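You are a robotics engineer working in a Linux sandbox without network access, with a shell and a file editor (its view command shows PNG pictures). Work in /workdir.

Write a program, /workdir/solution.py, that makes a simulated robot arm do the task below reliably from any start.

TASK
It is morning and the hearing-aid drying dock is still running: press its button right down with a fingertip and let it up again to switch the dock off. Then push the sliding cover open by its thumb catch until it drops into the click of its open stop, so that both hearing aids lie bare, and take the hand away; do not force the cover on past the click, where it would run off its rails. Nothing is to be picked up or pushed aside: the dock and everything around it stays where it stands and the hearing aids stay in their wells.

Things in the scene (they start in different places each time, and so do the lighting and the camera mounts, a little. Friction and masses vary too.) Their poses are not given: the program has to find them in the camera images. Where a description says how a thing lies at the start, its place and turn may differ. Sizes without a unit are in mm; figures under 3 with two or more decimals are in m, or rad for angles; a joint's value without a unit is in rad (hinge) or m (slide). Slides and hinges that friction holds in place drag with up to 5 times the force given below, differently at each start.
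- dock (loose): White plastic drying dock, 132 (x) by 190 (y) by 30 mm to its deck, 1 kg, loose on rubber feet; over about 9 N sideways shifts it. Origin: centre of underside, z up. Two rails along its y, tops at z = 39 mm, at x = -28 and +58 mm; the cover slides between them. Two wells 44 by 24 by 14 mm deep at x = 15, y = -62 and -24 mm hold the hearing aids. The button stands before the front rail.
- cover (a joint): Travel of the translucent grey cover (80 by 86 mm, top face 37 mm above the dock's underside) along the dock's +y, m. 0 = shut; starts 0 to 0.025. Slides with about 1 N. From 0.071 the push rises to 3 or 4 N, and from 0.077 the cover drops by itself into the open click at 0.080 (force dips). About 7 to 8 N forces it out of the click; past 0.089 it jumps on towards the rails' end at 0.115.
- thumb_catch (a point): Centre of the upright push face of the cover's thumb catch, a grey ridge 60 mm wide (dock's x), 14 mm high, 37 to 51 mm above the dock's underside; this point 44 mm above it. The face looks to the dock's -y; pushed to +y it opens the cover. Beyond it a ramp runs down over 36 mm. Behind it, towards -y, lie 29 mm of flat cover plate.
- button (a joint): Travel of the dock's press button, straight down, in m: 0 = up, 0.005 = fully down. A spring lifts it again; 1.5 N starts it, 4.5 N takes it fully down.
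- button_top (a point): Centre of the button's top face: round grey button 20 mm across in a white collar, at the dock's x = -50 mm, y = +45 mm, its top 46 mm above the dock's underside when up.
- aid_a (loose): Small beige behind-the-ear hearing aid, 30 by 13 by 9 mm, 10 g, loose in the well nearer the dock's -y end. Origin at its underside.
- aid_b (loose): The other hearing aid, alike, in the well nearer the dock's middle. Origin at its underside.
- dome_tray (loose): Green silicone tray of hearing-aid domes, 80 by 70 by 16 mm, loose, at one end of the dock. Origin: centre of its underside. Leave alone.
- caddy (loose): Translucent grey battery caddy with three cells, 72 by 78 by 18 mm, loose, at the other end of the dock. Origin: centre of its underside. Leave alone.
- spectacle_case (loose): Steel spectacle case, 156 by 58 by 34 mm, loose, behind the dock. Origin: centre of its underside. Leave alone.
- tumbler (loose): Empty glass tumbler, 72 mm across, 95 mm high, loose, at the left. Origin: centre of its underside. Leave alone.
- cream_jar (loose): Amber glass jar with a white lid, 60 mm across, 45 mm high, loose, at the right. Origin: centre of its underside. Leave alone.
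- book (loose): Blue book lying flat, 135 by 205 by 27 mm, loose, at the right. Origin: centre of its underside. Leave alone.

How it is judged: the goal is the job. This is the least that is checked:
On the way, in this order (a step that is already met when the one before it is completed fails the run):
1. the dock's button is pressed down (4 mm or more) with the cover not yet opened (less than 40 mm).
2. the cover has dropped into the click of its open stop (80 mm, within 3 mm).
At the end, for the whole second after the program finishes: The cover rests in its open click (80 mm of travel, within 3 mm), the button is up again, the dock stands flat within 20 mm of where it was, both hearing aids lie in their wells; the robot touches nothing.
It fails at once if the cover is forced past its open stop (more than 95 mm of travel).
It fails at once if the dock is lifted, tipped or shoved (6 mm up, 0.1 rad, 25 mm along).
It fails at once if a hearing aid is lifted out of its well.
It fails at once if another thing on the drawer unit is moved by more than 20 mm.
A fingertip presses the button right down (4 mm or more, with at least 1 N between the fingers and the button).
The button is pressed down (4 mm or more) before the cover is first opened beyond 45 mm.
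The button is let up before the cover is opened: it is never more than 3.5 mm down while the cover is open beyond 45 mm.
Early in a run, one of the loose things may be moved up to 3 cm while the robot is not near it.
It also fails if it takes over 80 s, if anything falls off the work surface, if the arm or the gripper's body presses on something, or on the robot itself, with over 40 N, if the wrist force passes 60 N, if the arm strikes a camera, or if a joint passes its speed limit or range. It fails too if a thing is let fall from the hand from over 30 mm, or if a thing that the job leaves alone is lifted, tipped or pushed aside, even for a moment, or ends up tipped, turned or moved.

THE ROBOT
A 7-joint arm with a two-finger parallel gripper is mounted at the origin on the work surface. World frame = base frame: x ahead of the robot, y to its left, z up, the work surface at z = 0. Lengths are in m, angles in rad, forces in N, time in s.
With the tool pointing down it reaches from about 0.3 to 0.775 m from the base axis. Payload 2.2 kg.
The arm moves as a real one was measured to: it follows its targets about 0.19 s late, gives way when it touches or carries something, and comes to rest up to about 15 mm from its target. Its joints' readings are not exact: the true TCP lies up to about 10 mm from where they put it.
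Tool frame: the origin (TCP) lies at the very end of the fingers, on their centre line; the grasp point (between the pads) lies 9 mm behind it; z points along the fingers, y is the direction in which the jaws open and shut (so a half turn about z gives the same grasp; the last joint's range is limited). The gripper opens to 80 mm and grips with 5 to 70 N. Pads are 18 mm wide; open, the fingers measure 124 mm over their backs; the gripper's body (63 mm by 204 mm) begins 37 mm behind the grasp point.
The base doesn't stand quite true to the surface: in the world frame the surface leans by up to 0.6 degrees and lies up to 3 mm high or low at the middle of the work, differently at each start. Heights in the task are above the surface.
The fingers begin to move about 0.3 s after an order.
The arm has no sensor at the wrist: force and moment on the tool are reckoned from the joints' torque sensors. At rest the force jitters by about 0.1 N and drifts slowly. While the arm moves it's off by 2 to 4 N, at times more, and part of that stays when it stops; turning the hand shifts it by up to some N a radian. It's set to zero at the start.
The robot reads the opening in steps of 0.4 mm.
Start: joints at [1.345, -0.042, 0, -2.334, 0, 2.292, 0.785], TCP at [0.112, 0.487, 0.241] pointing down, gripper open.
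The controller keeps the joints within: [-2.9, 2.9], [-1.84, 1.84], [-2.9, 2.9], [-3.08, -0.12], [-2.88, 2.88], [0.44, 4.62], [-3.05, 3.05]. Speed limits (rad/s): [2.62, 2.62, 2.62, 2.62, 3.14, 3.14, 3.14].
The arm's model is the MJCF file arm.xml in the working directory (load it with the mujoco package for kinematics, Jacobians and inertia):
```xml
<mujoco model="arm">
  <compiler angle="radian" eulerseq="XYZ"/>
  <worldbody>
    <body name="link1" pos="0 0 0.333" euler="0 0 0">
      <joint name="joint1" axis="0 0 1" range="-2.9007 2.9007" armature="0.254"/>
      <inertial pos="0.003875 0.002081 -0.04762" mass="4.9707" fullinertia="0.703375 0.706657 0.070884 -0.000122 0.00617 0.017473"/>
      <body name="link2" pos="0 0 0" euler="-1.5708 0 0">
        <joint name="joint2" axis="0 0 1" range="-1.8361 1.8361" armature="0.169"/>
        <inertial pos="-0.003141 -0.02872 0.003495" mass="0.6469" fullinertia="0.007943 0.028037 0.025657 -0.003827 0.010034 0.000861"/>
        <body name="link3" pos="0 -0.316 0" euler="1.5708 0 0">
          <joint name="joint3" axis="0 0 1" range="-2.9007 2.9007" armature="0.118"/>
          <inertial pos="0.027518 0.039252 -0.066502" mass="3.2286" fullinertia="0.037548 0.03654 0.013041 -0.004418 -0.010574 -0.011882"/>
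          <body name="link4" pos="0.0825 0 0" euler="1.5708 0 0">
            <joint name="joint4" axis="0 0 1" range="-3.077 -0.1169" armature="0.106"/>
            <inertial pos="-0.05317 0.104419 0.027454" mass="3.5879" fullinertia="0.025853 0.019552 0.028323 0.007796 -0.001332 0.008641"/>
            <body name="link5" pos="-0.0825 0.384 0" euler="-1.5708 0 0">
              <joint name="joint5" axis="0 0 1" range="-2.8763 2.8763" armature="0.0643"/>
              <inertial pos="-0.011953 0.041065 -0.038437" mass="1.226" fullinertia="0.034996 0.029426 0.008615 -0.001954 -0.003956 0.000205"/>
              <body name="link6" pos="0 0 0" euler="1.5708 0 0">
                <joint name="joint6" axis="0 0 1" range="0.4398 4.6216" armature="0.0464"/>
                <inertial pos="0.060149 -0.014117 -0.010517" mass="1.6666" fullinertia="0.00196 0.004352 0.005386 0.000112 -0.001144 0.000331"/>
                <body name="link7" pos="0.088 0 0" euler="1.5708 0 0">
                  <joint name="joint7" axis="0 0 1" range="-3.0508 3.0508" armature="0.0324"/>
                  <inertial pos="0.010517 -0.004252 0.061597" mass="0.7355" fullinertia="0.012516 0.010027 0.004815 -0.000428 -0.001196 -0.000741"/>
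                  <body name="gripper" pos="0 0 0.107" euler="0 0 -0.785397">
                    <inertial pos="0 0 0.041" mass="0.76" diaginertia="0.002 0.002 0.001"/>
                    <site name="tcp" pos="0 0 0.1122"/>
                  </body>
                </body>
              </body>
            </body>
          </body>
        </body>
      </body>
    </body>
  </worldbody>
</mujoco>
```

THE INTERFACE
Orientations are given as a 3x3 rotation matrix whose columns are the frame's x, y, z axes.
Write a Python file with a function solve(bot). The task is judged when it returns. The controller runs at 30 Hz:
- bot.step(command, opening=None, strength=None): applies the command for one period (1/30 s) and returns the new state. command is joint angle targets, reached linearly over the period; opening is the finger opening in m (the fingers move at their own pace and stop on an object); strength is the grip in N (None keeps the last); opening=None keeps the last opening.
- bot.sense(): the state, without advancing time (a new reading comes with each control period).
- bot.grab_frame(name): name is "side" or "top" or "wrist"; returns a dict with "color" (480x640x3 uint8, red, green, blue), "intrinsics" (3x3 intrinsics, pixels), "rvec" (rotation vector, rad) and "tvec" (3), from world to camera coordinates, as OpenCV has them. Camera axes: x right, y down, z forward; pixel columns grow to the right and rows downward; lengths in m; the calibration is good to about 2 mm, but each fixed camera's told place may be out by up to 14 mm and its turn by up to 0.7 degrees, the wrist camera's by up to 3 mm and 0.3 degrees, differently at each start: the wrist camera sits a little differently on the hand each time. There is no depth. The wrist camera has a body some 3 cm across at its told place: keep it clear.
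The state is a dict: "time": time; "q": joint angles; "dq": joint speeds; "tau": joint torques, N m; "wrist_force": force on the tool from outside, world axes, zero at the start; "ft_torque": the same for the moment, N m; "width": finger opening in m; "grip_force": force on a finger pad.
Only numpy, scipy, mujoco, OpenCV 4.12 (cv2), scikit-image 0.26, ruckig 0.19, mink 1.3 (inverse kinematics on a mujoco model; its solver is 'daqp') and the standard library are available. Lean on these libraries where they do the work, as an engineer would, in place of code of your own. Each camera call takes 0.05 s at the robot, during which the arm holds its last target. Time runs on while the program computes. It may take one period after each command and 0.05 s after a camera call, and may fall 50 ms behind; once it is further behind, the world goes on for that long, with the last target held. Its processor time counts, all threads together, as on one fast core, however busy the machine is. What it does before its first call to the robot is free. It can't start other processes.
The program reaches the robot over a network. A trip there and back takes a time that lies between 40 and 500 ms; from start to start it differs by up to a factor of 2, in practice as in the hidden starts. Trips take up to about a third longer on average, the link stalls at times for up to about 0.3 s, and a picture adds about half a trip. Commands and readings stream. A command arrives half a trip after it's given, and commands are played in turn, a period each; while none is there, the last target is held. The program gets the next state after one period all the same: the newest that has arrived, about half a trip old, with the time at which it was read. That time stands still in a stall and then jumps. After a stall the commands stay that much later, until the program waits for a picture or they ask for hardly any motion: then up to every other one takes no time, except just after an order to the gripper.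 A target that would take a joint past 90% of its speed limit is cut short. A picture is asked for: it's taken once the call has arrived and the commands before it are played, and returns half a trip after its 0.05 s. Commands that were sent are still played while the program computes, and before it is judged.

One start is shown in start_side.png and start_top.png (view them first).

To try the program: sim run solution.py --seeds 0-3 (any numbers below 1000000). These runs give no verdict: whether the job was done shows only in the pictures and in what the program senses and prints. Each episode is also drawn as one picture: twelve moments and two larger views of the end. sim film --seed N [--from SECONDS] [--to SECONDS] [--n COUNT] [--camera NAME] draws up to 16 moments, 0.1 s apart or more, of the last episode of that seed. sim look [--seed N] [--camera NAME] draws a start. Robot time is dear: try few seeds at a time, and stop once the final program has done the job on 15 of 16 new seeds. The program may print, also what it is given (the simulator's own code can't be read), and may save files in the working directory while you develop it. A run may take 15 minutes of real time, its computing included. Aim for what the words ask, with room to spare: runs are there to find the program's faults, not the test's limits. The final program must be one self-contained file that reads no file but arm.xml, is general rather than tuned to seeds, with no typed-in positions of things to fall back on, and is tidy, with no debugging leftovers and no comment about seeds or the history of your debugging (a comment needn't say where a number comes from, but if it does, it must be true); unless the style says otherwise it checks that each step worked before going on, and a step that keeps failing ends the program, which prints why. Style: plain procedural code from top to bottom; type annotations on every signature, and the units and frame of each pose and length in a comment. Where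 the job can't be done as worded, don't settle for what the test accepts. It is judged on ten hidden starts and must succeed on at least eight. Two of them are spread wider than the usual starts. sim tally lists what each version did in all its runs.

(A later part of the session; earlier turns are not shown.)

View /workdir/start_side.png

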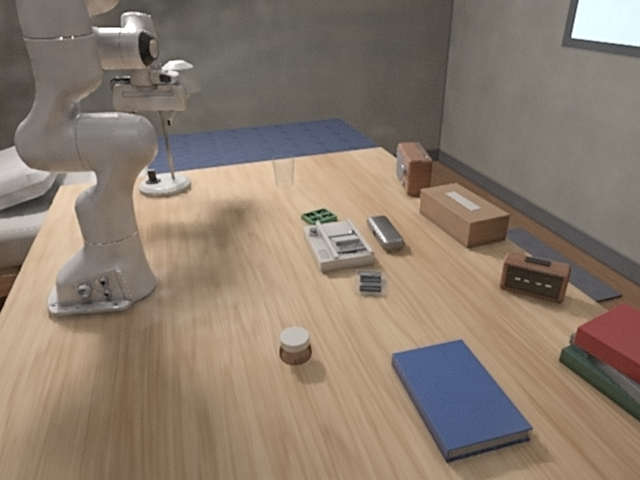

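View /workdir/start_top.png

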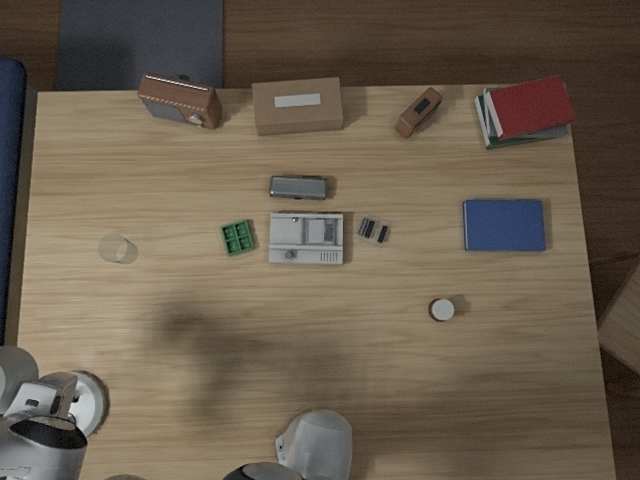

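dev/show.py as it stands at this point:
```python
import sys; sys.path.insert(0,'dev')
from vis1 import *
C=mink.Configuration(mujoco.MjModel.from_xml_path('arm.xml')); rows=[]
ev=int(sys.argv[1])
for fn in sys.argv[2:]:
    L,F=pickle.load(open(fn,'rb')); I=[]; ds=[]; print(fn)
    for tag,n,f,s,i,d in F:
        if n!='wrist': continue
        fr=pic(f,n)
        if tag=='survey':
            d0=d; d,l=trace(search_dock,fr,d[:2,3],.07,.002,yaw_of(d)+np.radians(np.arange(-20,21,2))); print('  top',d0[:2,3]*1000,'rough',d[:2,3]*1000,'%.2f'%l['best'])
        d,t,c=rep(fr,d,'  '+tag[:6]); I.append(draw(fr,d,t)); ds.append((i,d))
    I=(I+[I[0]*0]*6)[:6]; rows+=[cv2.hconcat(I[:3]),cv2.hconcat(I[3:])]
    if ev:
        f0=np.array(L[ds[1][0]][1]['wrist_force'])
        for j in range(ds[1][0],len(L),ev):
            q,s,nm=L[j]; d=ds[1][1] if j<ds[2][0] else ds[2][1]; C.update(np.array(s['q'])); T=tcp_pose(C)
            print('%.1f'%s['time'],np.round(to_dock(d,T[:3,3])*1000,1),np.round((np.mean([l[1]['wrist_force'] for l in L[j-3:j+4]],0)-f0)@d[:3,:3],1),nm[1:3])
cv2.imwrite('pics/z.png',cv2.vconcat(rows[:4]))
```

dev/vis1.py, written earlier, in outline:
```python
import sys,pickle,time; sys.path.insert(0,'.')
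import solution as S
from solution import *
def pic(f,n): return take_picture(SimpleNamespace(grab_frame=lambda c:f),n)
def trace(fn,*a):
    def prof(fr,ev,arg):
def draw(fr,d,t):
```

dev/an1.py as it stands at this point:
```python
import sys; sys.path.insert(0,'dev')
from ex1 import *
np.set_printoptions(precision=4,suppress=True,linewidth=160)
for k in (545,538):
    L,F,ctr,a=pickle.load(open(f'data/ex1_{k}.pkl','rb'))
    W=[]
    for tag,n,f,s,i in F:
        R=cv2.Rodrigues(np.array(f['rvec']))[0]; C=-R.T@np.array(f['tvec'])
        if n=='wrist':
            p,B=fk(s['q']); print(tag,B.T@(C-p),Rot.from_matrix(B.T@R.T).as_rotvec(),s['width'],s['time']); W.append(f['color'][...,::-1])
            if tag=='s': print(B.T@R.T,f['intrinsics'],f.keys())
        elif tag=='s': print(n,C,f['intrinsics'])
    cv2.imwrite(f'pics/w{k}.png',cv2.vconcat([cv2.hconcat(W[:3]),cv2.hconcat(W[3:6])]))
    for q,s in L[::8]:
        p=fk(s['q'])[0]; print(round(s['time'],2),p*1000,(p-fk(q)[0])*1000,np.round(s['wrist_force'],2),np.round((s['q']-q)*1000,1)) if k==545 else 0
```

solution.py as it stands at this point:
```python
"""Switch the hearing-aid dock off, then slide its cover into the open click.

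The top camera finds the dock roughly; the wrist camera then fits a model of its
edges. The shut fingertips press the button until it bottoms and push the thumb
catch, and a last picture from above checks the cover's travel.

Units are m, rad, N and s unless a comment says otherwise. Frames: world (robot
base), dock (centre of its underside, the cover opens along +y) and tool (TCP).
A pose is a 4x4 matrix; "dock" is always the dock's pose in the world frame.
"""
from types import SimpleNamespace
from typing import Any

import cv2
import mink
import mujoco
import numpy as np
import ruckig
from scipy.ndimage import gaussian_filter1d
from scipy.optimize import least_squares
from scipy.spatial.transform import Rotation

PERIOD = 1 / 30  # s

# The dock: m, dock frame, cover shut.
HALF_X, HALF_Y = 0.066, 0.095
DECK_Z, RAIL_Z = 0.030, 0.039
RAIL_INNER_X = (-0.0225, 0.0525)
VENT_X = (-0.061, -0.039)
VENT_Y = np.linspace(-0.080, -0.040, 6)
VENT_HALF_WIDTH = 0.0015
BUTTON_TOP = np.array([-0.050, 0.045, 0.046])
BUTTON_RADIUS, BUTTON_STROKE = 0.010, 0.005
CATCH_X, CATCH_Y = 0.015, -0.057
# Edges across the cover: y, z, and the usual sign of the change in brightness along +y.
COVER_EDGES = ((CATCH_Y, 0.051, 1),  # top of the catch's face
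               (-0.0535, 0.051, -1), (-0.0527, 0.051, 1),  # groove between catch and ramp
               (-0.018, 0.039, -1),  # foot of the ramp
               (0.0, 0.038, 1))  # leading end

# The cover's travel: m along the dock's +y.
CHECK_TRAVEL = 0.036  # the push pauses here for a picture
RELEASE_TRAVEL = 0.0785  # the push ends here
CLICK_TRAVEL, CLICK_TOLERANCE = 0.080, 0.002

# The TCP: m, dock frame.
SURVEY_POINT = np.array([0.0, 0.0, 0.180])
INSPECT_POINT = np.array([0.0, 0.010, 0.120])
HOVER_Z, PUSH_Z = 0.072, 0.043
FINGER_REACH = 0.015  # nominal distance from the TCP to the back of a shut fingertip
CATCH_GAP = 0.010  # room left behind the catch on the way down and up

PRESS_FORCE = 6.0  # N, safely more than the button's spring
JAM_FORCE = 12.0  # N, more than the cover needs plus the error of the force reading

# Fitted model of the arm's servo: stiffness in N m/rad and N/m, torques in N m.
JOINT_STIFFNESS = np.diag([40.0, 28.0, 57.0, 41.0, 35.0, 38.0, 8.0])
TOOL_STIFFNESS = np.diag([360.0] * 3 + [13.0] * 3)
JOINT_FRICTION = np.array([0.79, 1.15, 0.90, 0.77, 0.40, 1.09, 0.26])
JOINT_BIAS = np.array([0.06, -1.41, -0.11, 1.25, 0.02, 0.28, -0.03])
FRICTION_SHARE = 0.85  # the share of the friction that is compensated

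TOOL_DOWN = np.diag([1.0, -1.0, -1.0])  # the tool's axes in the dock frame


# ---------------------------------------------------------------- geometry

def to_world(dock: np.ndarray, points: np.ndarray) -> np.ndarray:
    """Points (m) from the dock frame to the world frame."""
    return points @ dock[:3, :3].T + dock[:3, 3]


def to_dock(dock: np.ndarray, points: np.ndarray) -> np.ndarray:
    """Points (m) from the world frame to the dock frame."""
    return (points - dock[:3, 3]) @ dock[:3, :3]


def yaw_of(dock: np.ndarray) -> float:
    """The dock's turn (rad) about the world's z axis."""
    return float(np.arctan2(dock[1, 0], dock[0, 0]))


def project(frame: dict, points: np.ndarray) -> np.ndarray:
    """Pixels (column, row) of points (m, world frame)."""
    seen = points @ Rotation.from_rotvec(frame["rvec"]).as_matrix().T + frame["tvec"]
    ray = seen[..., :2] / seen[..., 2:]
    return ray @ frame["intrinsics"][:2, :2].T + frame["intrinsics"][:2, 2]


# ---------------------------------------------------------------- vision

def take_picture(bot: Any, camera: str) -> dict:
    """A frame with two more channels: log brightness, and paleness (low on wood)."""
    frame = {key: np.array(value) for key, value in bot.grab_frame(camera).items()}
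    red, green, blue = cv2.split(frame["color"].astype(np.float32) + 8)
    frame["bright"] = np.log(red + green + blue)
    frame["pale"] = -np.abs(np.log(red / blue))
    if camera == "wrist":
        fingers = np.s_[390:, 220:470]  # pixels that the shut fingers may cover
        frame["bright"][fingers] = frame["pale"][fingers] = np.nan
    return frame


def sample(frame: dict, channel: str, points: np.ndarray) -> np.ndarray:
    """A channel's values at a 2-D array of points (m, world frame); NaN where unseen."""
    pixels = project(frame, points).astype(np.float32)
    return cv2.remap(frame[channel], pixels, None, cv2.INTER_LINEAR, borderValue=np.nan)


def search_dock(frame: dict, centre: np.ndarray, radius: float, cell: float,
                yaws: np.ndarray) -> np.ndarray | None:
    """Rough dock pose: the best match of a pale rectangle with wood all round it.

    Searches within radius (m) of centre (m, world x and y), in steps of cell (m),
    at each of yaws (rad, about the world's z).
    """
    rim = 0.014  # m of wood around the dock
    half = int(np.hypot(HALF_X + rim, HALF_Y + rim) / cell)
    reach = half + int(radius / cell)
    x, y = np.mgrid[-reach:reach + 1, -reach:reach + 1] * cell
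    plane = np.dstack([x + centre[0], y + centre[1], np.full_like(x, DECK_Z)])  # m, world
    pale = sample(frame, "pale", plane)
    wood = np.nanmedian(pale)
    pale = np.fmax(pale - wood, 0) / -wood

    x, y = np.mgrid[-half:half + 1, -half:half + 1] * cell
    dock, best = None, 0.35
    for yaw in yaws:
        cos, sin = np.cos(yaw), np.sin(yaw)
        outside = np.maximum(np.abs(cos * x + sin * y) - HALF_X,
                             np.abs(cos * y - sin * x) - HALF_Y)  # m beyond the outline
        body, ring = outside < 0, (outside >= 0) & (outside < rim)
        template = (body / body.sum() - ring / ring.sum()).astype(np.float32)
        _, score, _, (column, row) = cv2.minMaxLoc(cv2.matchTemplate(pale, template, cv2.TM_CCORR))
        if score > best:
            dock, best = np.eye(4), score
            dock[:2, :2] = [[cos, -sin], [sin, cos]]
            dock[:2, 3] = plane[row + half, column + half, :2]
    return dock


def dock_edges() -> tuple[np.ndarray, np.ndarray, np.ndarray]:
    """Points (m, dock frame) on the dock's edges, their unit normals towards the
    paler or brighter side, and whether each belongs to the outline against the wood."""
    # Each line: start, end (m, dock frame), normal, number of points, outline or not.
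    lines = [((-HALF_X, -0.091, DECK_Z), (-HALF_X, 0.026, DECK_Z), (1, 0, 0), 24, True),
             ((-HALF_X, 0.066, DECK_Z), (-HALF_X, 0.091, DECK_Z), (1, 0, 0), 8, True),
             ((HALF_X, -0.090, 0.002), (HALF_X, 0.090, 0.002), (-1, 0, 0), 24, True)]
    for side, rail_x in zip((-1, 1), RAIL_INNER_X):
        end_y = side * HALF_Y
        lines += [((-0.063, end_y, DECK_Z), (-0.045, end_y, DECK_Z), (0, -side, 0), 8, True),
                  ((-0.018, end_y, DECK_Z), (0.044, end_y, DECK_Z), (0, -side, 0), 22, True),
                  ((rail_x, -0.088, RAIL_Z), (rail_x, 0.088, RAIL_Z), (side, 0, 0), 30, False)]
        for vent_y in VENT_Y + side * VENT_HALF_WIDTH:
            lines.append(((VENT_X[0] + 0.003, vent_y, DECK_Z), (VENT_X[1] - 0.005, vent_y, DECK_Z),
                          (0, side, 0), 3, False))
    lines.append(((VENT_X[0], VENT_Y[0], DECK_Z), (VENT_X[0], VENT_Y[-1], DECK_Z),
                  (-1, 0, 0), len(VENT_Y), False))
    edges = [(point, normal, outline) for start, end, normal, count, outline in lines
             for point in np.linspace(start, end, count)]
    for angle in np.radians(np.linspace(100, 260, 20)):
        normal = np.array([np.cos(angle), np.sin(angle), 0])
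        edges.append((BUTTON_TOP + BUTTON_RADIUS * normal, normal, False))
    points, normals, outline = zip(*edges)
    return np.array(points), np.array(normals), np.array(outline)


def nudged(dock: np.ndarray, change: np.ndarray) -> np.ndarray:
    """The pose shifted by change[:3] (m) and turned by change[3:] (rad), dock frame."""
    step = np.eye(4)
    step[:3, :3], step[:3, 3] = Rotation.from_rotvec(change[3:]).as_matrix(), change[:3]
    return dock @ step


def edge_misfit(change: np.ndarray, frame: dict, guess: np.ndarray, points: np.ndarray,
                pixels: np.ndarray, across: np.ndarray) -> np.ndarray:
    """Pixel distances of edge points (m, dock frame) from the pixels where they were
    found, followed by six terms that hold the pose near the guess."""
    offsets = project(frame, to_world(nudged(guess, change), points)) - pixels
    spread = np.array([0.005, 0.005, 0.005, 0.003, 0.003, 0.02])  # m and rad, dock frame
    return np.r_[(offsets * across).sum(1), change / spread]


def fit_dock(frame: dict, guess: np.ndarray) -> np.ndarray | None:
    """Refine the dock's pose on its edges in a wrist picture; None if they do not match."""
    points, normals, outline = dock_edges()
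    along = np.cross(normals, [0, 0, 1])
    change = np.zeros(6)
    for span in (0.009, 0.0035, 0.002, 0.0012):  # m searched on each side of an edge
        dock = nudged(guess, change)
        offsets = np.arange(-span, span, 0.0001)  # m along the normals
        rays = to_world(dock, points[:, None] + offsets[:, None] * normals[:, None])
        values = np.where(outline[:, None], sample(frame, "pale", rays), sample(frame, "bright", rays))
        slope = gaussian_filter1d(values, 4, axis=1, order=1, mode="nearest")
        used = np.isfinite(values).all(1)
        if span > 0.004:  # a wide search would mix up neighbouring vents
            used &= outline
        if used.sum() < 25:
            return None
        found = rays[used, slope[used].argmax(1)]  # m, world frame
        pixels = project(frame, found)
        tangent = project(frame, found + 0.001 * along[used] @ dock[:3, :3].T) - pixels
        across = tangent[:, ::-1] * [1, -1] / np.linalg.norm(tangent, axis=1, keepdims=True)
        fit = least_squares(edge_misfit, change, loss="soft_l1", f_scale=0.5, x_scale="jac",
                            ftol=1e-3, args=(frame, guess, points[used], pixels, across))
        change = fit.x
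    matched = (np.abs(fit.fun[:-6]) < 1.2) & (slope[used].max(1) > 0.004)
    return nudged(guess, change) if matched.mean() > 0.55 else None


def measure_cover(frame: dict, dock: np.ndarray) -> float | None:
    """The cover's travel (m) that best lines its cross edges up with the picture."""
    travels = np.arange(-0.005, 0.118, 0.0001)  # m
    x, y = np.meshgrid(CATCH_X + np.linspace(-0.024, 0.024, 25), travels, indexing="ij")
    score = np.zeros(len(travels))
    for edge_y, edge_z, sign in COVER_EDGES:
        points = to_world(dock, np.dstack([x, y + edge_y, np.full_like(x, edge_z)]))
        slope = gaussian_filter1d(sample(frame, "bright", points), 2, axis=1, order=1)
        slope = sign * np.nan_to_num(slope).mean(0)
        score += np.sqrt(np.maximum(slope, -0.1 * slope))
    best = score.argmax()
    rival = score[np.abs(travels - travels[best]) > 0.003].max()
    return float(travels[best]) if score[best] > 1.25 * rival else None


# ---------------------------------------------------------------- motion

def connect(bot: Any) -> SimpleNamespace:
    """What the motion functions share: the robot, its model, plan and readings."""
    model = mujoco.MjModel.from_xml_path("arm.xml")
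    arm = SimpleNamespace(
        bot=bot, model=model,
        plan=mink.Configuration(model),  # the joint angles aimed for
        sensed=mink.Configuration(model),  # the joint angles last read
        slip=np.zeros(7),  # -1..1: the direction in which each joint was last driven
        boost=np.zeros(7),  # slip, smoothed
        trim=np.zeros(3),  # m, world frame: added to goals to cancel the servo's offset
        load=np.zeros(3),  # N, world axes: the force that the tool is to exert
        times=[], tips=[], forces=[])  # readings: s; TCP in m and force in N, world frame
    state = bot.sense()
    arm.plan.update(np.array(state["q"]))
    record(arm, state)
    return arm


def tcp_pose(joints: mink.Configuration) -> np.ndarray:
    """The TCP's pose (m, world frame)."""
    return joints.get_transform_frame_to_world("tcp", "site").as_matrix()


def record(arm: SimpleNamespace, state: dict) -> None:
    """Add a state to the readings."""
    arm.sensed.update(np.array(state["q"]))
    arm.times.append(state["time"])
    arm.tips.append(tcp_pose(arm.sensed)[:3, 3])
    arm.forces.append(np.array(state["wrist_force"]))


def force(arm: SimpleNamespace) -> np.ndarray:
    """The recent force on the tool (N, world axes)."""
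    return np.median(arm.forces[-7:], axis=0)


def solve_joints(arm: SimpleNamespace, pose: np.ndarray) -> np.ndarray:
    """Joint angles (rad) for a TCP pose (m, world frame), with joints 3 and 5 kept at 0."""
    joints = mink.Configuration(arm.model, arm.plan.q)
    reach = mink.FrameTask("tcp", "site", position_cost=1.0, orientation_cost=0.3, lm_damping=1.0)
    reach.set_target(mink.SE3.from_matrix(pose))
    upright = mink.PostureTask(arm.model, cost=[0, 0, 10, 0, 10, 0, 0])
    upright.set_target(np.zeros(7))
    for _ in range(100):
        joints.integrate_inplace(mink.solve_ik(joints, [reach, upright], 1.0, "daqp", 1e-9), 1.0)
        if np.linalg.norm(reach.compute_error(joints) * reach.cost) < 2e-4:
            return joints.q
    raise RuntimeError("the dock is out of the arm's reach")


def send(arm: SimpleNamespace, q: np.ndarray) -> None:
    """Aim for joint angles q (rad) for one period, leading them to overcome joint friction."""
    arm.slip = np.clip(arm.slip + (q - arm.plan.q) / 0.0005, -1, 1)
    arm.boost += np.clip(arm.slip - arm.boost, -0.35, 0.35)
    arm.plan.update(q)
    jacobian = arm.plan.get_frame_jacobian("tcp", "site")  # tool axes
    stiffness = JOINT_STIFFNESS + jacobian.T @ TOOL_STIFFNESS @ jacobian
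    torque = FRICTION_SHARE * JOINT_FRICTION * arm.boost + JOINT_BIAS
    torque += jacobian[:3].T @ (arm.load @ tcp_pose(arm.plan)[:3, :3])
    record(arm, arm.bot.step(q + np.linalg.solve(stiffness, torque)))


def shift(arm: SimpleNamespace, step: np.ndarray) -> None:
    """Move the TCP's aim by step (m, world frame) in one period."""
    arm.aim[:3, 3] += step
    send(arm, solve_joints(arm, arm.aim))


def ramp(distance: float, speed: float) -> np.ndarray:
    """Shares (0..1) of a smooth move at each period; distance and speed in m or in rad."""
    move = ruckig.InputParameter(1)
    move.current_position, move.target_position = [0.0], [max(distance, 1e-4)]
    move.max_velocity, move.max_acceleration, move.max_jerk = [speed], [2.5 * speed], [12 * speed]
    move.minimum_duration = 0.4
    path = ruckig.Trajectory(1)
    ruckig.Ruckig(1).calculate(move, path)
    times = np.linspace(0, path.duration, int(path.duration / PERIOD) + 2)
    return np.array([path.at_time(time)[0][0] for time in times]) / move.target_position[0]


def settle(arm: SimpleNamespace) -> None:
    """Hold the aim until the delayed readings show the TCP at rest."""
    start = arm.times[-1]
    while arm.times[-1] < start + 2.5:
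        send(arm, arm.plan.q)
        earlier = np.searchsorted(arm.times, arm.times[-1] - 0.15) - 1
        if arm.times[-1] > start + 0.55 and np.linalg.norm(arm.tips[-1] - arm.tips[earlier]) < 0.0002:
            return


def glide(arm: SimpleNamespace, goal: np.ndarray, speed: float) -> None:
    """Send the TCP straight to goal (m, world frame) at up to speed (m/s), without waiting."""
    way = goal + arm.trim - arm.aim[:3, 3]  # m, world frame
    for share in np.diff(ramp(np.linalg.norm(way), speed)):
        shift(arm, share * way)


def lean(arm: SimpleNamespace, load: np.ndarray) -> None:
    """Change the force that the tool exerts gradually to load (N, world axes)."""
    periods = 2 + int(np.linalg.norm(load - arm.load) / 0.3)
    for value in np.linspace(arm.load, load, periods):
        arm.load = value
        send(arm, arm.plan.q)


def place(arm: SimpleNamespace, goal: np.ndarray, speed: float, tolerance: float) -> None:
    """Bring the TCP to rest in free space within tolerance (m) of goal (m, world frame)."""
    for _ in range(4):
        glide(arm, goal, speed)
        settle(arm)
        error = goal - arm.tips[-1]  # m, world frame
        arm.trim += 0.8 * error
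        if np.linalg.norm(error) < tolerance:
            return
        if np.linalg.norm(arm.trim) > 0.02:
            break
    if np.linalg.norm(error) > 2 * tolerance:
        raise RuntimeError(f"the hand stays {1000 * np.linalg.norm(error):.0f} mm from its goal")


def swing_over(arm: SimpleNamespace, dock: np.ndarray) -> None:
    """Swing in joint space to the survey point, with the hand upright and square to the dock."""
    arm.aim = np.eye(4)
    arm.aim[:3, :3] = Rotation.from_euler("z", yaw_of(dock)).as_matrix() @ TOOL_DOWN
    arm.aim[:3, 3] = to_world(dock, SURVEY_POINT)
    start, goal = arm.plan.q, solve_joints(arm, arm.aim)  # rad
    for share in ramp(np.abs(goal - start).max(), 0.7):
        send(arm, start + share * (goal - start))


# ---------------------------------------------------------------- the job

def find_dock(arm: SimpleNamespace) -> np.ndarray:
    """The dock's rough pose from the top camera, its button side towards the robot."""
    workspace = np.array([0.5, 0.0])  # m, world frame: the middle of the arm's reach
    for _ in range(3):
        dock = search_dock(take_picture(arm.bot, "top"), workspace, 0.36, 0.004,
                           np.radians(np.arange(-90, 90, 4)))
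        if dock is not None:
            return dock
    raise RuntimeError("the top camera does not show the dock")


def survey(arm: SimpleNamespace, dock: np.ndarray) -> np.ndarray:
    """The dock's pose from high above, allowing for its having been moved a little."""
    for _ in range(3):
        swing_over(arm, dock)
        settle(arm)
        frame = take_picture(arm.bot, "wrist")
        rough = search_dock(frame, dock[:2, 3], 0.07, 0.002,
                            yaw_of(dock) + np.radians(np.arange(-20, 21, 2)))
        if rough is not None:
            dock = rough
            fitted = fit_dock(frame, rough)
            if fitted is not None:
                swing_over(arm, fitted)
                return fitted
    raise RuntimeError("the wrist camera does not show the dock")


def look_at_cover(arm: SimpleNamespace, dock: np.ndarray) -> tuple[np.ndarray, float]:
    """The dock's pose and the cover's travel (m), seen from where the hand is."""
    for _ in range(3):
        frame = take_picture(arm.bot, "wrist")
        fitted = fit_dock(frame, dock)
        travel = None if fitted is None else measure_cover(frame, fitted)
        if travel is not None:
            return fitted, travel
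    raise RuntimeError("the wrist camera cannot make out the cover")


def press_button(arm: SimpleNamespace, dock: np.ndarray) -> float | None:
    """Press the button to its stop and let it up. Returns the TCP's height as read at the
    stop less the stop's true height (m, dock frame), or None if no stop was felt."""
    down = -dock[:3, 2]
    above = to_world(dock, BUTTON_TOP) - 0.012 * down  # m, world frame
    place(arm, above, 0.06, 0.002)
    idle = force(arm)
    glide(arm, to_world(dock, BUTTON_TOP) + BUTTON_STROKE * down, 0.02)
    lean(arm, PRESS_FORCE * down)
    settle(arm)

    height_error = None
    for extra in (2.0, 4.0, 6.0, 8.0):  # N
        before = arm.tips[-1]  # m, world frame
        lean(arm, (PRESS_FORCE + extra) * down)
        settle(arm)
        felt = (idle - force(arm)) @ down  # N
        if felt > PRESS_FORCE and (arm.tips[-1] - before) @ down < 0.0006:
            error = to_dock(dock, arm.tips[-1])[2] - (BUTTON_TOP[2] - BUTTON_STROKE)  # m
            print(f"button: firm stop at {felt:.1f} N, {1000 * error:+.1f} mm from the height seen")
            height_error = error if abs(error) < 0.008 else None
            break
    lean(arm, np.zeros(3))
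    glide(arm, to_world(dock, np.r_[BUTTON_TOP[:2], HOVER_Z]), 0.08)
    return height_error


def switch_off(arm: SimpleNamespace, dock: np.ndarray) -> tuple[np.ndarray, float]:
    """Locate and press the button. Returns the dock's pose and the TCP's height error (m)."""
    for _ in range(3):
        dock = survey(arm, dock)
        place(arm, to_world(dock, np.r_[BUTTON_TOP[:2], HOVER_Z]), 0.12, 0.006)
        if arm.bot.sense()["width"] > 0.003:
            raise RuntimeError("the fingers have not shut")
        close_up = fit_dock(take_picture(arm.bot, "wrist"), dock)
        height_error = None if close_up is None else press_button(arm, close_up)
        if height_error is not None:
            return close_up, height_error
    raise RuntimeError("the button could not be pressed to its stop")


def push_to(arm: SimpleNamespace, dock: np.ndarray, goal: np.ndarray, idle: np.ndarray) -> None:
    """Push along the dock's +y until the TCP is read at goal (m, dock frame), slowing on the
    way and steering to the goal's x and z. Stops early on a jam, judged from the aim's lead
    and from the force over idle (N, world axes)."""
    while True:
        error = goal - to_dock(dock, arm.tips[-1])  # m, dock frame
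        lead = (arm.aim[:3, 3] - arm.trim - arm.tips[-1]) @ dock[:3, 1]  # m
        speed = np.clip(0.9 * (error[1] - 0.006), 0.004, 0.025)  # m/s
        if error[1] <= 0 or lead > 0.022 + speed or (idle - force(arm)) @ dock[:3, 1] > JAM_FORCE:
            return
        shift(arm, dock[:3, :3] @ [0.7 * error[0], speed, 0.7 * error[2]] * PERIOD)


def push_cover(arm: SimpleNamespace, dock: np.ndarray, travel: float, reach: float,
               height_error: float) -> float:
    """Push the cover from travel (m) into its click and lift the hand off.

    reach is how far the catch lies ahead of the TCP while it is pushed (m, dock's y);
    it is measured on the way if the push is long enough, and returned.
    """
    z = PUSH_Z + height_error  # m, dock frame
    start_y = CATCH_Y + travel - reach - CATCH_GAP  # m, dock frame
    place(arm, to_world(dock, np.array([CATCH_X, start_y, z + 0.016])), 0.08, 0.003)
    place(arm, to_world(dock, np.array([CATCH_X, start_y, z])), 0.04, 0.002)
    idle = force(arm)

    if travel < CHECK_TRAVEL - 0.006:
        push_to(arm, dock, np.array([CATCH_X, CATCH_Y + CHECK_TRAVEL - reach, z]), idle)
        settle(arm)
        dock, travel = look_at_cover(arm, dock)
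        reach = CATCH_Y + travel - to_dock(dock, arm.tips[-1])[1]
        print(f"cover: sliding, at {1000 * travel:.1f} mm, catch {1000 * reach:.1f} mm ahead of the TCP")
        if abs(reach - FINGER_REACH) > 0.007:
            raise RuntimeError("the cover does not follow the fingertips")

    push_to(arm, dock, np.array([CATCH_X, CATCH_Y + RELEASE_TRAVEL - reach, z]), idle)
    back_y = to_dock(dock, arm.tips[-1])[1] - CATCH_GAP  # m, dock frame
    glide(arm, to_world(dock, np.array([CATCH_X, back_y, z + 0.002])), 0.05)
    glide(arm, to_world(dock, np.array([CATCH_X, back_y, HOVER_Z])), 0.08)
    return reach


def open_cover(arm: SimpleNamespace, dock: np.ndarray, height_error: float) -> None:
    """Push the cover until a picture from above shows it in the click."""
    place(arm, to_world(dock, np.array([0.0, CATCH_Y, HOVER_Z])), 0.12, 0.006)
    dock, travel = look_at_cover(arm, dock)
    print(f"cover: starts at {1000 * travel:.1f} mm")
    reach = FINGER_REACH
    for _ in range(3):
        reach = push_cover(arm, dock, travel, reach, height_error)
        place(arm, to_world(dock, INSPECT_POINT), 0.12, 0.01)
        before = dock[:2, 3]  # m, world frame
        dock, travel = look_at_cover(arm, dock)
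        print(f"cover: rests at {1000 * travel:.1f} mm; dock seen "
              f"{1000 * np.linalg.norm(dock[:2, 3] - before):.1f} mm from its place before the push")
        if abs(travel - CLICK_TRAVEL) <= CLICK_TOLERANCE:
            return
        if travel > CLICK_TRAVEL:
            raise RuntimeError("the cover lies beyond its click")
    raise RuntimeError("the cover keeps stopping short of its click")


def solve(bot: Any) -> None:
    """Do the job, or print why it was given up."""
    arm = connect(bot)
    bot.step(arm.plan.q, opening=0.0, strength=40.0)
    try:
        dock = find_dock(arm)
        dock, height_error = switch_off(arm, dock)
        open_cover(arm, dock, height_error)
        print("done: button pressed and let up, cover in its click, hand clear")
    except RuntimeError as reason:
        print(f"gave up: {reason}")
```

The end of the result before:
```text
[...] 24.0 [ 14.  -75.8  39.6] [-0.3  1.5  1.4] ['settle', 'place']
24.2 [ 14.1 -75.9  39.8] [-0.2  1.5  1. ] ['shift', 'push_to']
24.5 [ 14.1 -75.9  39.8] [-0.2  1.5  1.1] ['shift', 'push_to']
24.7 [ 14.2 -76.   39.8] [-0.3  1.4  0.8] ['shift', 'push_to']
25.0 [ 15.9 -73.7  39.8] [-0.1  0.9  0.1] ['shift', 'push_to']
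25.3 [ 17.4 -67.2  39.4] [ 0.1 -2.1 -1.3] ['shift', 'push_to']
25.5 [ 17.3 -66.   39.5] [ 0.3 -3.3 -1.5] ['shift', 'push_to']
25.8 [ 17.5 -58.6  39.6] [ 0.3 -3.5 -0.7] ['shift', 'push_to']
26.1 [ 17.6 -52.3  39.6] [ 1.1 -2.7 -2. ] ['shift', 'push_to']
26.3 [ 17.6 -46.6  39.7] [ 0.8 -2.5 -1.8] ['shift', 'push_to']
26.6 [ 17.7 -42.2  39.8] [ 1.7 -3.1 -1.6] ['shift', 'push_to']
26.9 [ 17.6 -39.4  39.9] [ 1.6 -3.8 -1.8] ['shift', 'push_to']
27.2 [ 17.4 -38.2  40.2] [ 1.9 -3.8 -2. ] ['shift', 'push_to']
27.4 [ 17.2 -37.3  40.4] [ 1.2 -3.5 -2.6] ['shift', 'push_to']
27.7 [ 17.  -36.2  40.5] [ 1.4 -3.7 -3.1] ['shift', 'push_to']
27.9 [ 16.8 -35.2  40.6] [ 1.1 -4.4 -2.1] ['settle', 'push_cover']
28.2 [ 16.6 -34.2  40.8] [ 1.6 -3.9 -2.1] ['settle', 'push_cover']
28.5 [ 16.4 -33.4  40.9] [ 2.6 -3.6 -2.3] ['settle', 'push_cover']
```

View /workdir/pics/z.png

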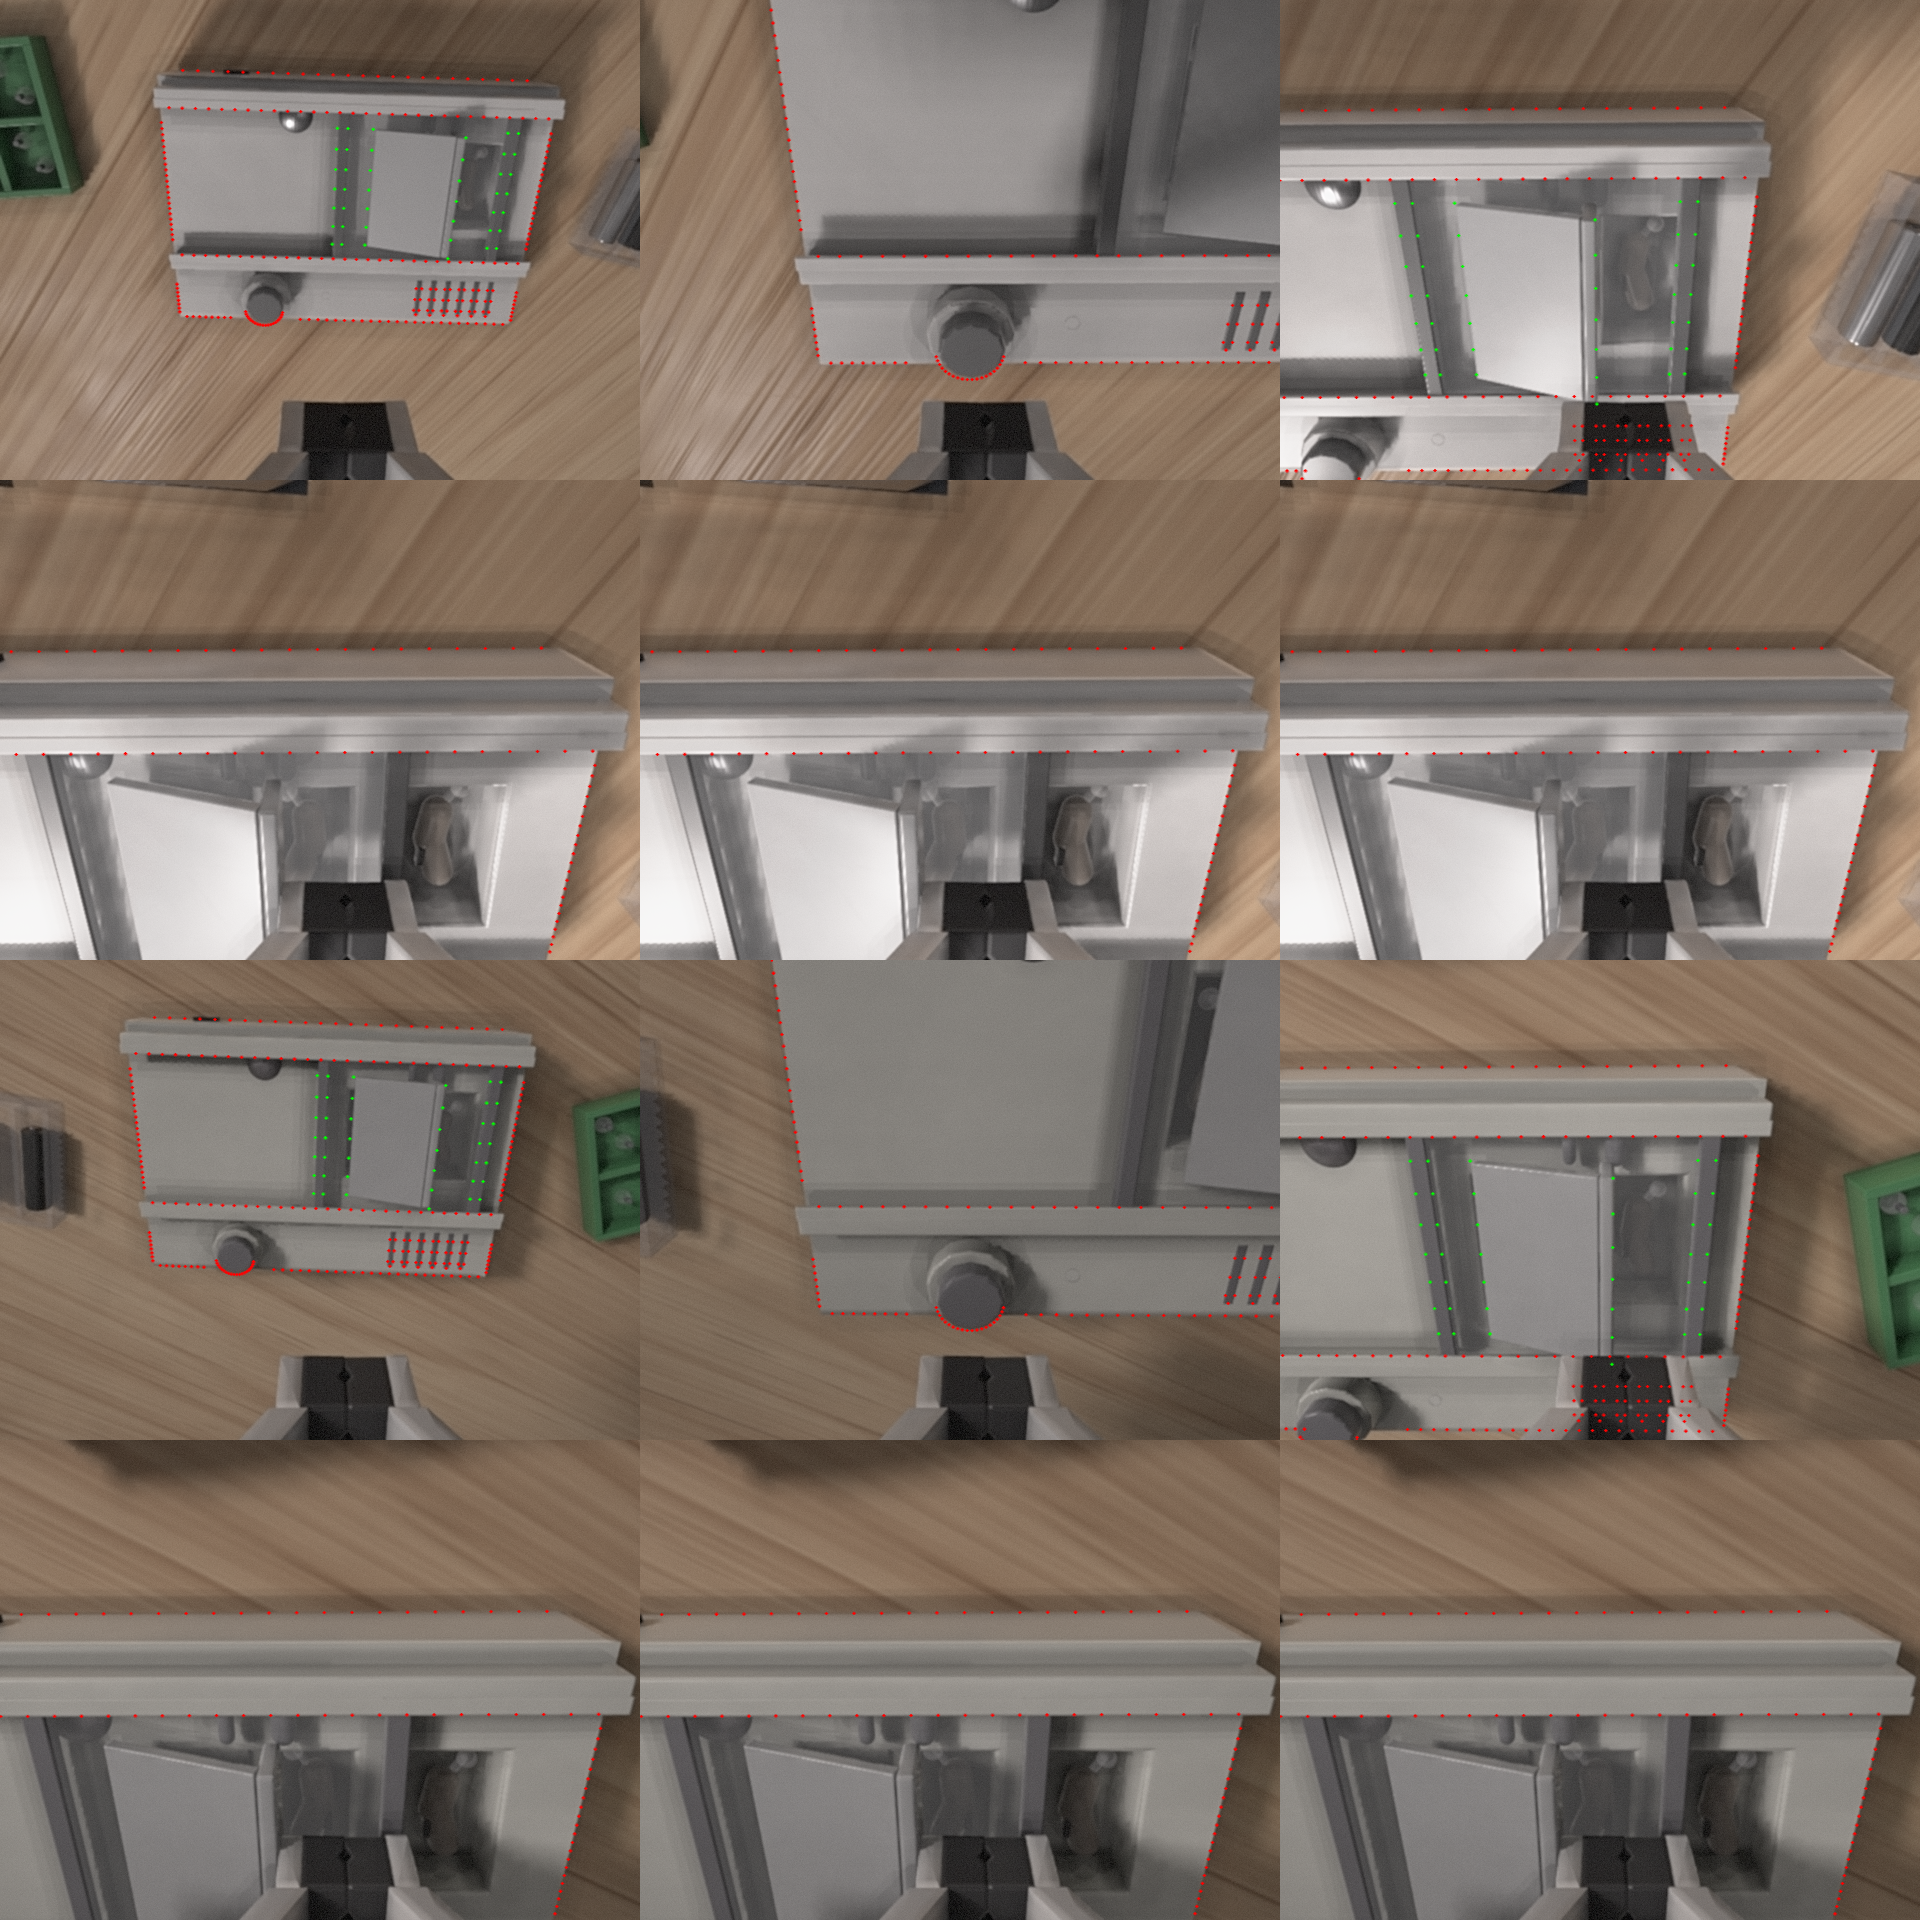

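```bash
cd /workdir; python - <<'EOF'
s=open('solution.py').read()
s=s.replace("slope = sign * np.nan_to_num(slope).mean(0)","slope = sign * np.nansum(slope, 0) / np.maximum(np.isfinite(slope).sum(0), 5)")
s=s.replace("np.linspace(-0.024, 0.024, 25)","np.linspace(-0.027, 0.027, 37)")
open('solution.py','w').write(s)
EOF
python dev/show.py 0 $(ls -tr data/r_*)
cat > dev/ba.py <<'EOF'
# joint fit over all logged views: intrinsics, hand-eye, edge offsets; one dock pose per run
import sys,glob; sys.path.insert(0,'dev')
from vis1 import *
P,N,O=dock_edges()
G=np.full(len(P),-1)
G[np.isclose(P[:,0],-HALF_X)]=0; G[np.isclose(P[:,0],HALF_X)]=1; G[np.isclose(np.abs(P[:,1]),HALF_Y)]=2
G[np.isclose(P[:,0],RAIL_INNER_X[0])]=3; G[np.isclose(P[:,0],RAIL_INNER_X[1])]=4; G[np.isclose(P[:,2],.046)]=5
V=[];D0=[]
def add(fr,d):
    e,l=trace(fit_dock,fr,d); V.append((len(D0),fr,l['used'],l['pixels'],l['across'],e)); return e
for k,p,yaw in ((545,[.540,.043,.009],-31),(538,[.552,.043,.005],-2.3)):
    L,F,ctr,a=pickle.load(open(f'data/ex1_{k}.pkl','rb')); d=nudged(np.eye(4),np.r_[p,0,0,np.radians(yaw)])
    for fr in [pic(f,n) for tag,n,f,s,i in F if n=='wrist'][1:6]: d=add(fr,d)
    D0.append(d)
for fn in glob.glob('data/r_*'):
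    L,F=pickle.load(open(fn,'rb')); last=-1
    for tag,n,f,s,i,d in F:
        if n!='wrist' or i==last: continue
        last=i; fr=pic(f,n)
        if tag=='survey': d=search_dock(fr,d[:2,3],.07,.002,yaw_of(d)+np.radians(np.arange(-20,21,2)))
        d=add(fr,d)
    D0.append(d)
def res(x):
    r=[]; off=np.r_[x[4:10],0]*1e-3
    for j,(run,fr,u,px,ac,d) in enumerate(V):
        c=to_world(nudged(d,x[10+6*j:16+6*j]*1e-3),(P+N*off[G][:,None])[u])@Rotation.from_rotvec(fr['rvec']).as_matrix().T+fr['tvec']
        ray=c[:,:2]/c[:,2:]; ray=ray*(1+x[3]*.01*(ray**2).sum(1,keepdims=True)); K=fr['intrinsics']
        r.append(((ray*(K[0,0]+x[0])+K[:2,2]+x[1:3]-px)*ac).sum(1))
    return np.r_[np.concatenate(r),x[10:]*.1,x[4:10]*.5]
x=least_squares(res,np.zeros(10+6*len(V)),loss='cauchy',f_scale=.4,max_nfev=30).x
print('df dcx dcy k1%',x[:4],'front back ends railF railB button',x[4:10],np.median(np.abs(res(x))),np.median(np.abs(res(x*0))))
for j,v in enumerate(V):
    e=nudged(v[5],x[10+6*j:16+6*j]*1e-3); print(v[0],e[:3,3]*1000,Rotation.from_matrix(e[:3,:3]).as_euler('xyz',degrees=True))
EOF
python dev/ba.py
cat > dev/drag.py <<'EOF'
import sys; sys.path.insert(0,'dev')
from vis1 import *
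C=mink.Configuration(mujoco.MjModel.from_xml_path('arm.xml'))
for fn in sys.argv[1:]:
    L,F=pickle.load(open(fn,'rb')); d=F[4][5]; print(fn); J0=[j for j,l in enumerate(L) if 'push_to' in l[2]]; f0=np.array(L[J0[0]][1]['wrist_force'])
    for j in range(J0[0],min(J0[-1]+60,len(L)-4),7):
        s=L[j][1]; C.update(np.array(s['q'])); p=to_dock(d,tcp_pose(C)[:3,3]); C.update(L[j-11][0]); c=to_dock(d,tcp_pose(C)[:3,3])
        print('%.1f'%s['time'],np.round(p*1000,1),'lead',np.round((c-p)*1000,1),'F',np.round((np.mean([l[1]['wrist_force'] for l in L[j-3:j+4]],0)-f0)@d[:3,:3],1),L[j][2][2])
EOF
python dev/drag.py $(ls -tr data/r_*)
```

```text
data/r_85656.pkl
  top [ 484. -112.] rough [ 472. -120.] 0.80
  survey [ 473.2  -121.43    3.48] [ -0.17  -0.59 -55.71] n 238 match 0.92 med 0.45 cover 9.9 score 0.73 ratio 2.33
  switch [ 474.5  -119.26    3.55] [ -0.26  -0.05 -55.52] n 112 match 0.79 med 0.38 cover 62.0 score 0.35 ratio 1.15
  look_a [ 472.31 -118.99    2.28] [ -0.22  -0.35 -55.51] n 86 match 0.98 med 0.28 cover 9.9 score 0.92 ratio 2.06
  look_a [ 472.32 -118.76    2.05] [ -0.18  -0.4  -55.44] n 64 match 0.94 med 0.18 cover 38.3 score 0.97 ratio 1.46
  look_a [ 472.16 -118.78    1.83] [ -0.16  -0.41 -55.43] n 64 match 0.94 med 0.06 cover 38.5 score 0.92 ratio 1.36
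  look_a [ 472.16 -118.79    1.8 ] [ -0.17  -0.44 -55.45] n 64 match 0.94 med 0.12 cover 38.6 score 0.91 ratio 1.38
data/r_68719.pkl
  top [504. -24.] rough [506. -22.] 0.75
  survey [507.45 -22.11   3.68] [-0.87 -0.81 28.19] n 238 match 0.96 med 0.46 cover 4.5 score 0.77 ratio 2.23
  switch [507.67 -18.94   3.47] [-0.86 -0.52 28.45] n 111 match 0.88 med 0.32 cover 4.8 score 0.34 ratio 1.01
  look_a [506.59 -22.39   1.99] [-0.98 -0.5  28.42] n 86 match 0.97 med 0.28 cover 4.9 score 0.97 ratio 2.15
  look_a [506.76 -23.4    0.3 ] [-0.97 -0.81 28.62] n 64 match 1.00 med 0.36 cover 40.6 score 0.75 ratio 1.24
  look_a [506.75 -23.47   0.22] [-0.96 -0.8  28.62] n 64 match 1.00 med 0.25 cover 40.6 score 0.77 ratio 1.27
  look_a [506.75 -23.4    0.33] [-0.95 -0.77 28.62] n 64 match 1.00 med 0.30 cover 40.6 score 0.77 ratio 1.25
df dcx dcy k1% [-1.39 -0.57  3.79 -0.19] front back ends railF railB button [-0.29  0.39 -0.34 -0.07 -0.71 -0.5 ] 0.16253025029877657 0.31663853983575596
0 [542.1   41.38   9.35] [  0.37  -0.66 -31.1 ]
0 [541.04  42.58   9.01] [  0.41  -0.58 -30.99]
0 [540.95  43.09   8.63] [  0.07  -0.09 -30.72]
0 [539.01  42.21   8.26] [  0.13  -0.33 -30.87]
0 [540.31  41.67   8.74] [  0.24  -0.48 -30.93]
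1 [554.59  42.11   4.94] [-0.19  0.09 -2.19]
1 [553.58  43.2    4.56] [-0.29  0.3  -2.06]
1 [555.53  43.34   8.4 ] [-0.07 -1.34 -2.16]
1 [552.52  42.06   3.71] [-0.28 -0.05 -2.03]
1 [554.    42.42   4.93] [-0.89 -0.11 -1.97]
2 [509.57 -21.23   3.35] [-0.81 -0.67 28.24]
2 [509.08 -18.76   3.49] [-0.67 -0.96 28.37]
2 [508.03 -21.36   2.22] [-0.87 -0.44 28.44]
2 [508.21 -23.27  -0.95] [-1.08 -1.1  28.69]
3 [ 474.27 -123.54    3.07] [  0.01  -0.54 -55.73]
3 [ 474.84 -120.42    3.17] [ -0.17  -0.05 -55.42]
3 [ 473.56 -120.38    2.53] [  0.04  -0.41 -55.54]
3 [ 473.07 -120.01    1.79] [ -0.05  -0.38 -55.46]
data/r_85656.pkl
21.1 [ 14.4 -71.7  41.3] lead [ 7.3  2.4 -0.7] F [ 0.1 -0.1  0.1] push_to
21.3 [ 14.4 -71.7  41.3] lead [ 7.3  2.4 -0.7] F [-0. -0. -0.] push_to
21.5 [ 15.4 -70.8  41.8] lead [3.9 6.8 0.1] F [ 0.2 -0.6 -0.1] push_to
21.8 [ 15.7 -63.5  42.8] lead [ 2.5  6.2 -0.2] F [ 1.5 -2.5 -0.3] push_to
22.0 [ 15.6 -61.6  42.8] lead [ 2.6 10.1 -0.4] F [ 2.6 -5.3  0.3] push_to
22.2 [ 15.6 -59.9  42.8] lead [ 2.4 13.2 -0.6] F [ 1. -5.  1.] push_to
22.5 [ 15.6 -54.9  42.9] lead [ 2.2 12.4 -0.9] F [ 1.9 -6.   0.5] push_to
22.7 [ 15.7 -51.2  42.9] lead [ 2.  12.5 -1.2] F [ 1.2 -5.5  1.4] push_to
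23.0 [ 15.7 -47.7  43. ] lead [ 1.9 11.9 -1.5] F [ 0.6 -5.   2.1] push_to
23.2 [ 15.8 -45.3  43. ] lead [ 1.7 11.6 -1.7] F [ 0.6 -5.6  2.6] push_to
23.4 [ 15.8 -43.7  43. ] lead [ 1.6 11.3 -2. ] F [ 0.3 -5.9  2.7] push_to
23.7 [ 15.8 -42.7  43. ] lead [ 1.4 11.3 -2.3] F [ 0.4 -5.9  2.8] push_to
23.9 [ 15.8 -42.   43. ] lead [ 1.3 11.4 -2.6] F [ 0.8 -5.7  3.6] push_to
24.1 [ 15.8 -40.8  43. ] lead [ 1.1 11.2 -2.8] F [ 0.8 -4.7  3.6] push_to
24.3 [ 15.8 -40.   43. ] lead [ 1.  11.4 -3.1] F [ 1.3 -4.7  3.4] push_to
24.6 [ 15.8 -38.9  43. ] lead [ 0.8 11.2 -3.4] F [ 1.7 -5.   3.4] push_to
24.8 [ 15.8 -37.7  43. ] lead [ 0.7 10.9 -3.7] F [ 1.8 -5.6  3.7] push_to
25.1 [ 15.9 -36.8  43. ] lead [ 0.5 11.  -3.9] F [ 1.9 -5.3  3.2] push_to
25.3 [ 15.9 -35.8  43. ] lead [ 0.4 10.8 -4.2] F [ 1.4 -4.9  2.3] push_cover
25.5 [ 15.9 -35.   43. ] lead [ 0.2 11.  -4.5] F [ 1.  -5.7  3.3] push_cover
25.8 [ 15.9 -34.1  43. ] lead [ 0.2 10.5 -4.6] F [ 1.4 -5.4  3.2] push_cover
26.0 [ 15.8 -34.   42.5] lead [ 0.2 10.4 -4.1] F [ 1.8 -4.4  3.4] push_cover
26.2 [ 15.7 -34.   41.8] lead [ 0.4 10.4 -3.4] F [ 2.3 -4.7  3.1] push_cover
data/r_68719.pkl
24.2 [ 14.1 -75.9  39.8] lead [ 4.9 -5.8 -1. ] F [ 0.1 -0.1  0. ] push_to
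24.4 [ 14.1 -75.9  39.8] lead [ 4.9 -5.8 -1. ] F [0.1 0.  0.1] push_to
24.7 [ 14.1 -75.9  39.8] lead [3.4 2.1 4.7] F [ 0.  -0.1 -0. ] push_to
24.9 [ 14.9 -75.6  39.9] lead [2.  9.6 7.1] F [ 0.  -0.3 -0.8] push_to
25.2 [ 17.  -69.7  39.4] lead [0.  9.5 7.6] F [ 0.1 -1.7 -1.3] push_to
25.4 [ 17.3 -67.1  39.5] lead [-0.2 12.7  7.7] F [ 0.7 -4.6 -2.3] push_to
25.6 [ 17.4 -64.7  39.5] lead [-0.6 16.2  7.7] F [ 0.4 -4.9 -2.4] push_to
25.9 [ 17.5 -57.7  39.6] lead [-1.1 14.4  7.8] F [ 0.7 -5.1 -1.7] push_to
26.1 [ 17.6 -52.3  39.6] lead [-1.5 13.9  7.8] F [ 1.4 -4.2 -3. ] push_to
26.3 [ 17.6 -47.3  39.7] lead [-2.  12.5  7.9] F [ 1.1 -4.  -2.8] push_to
26.4 [ 17.6 -44.7  39.7] lead [-2.4 12.4  7.9] F [ 1.7 -4.5 -2.5] push_to
26.8 [ 17.7 -40.3  39.8] lead [-2.9  9.2  7.9] F [ 1.7 -5.1 -3.1] push_to
27.0 [ 17.6 -38.9  40. ] lead [-3.2  8.8  7.8] F [ 2.3 -5.2 -2.7] push_to
27.3 [ 17.3 -37.9  40.3] lead [-3.4  8.7  7.6] F [ 1.9 -5.5 -3.3] push_to
27.5 [ 17.1 -37.   40.4] lead [-3.6  8.7  7.5] F [ 1.5 -4.7 -3.8] push_to
27.7 [ 17.  -36.1  40.5] lead [-3.8  8.8  7.3] F [ 1.7 -5.4 -4. ] push_to
27.9 [ 16.8 -35.2  40.6] lead [-4.   8.8  7.2] F [ 1.4 -5.9 -3.1] push_cover
28.2 [ 16.6 -34.3  40.8] lead [-4.1  8.6  7. ] F [ 1.7 -5.4 -3.1] push_cover
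28.4 [ 16.4 -33.5  40.9] lead [-3.8  7.7  6.9] F [ 2.7 -5.3 -3.2] push_cover
```

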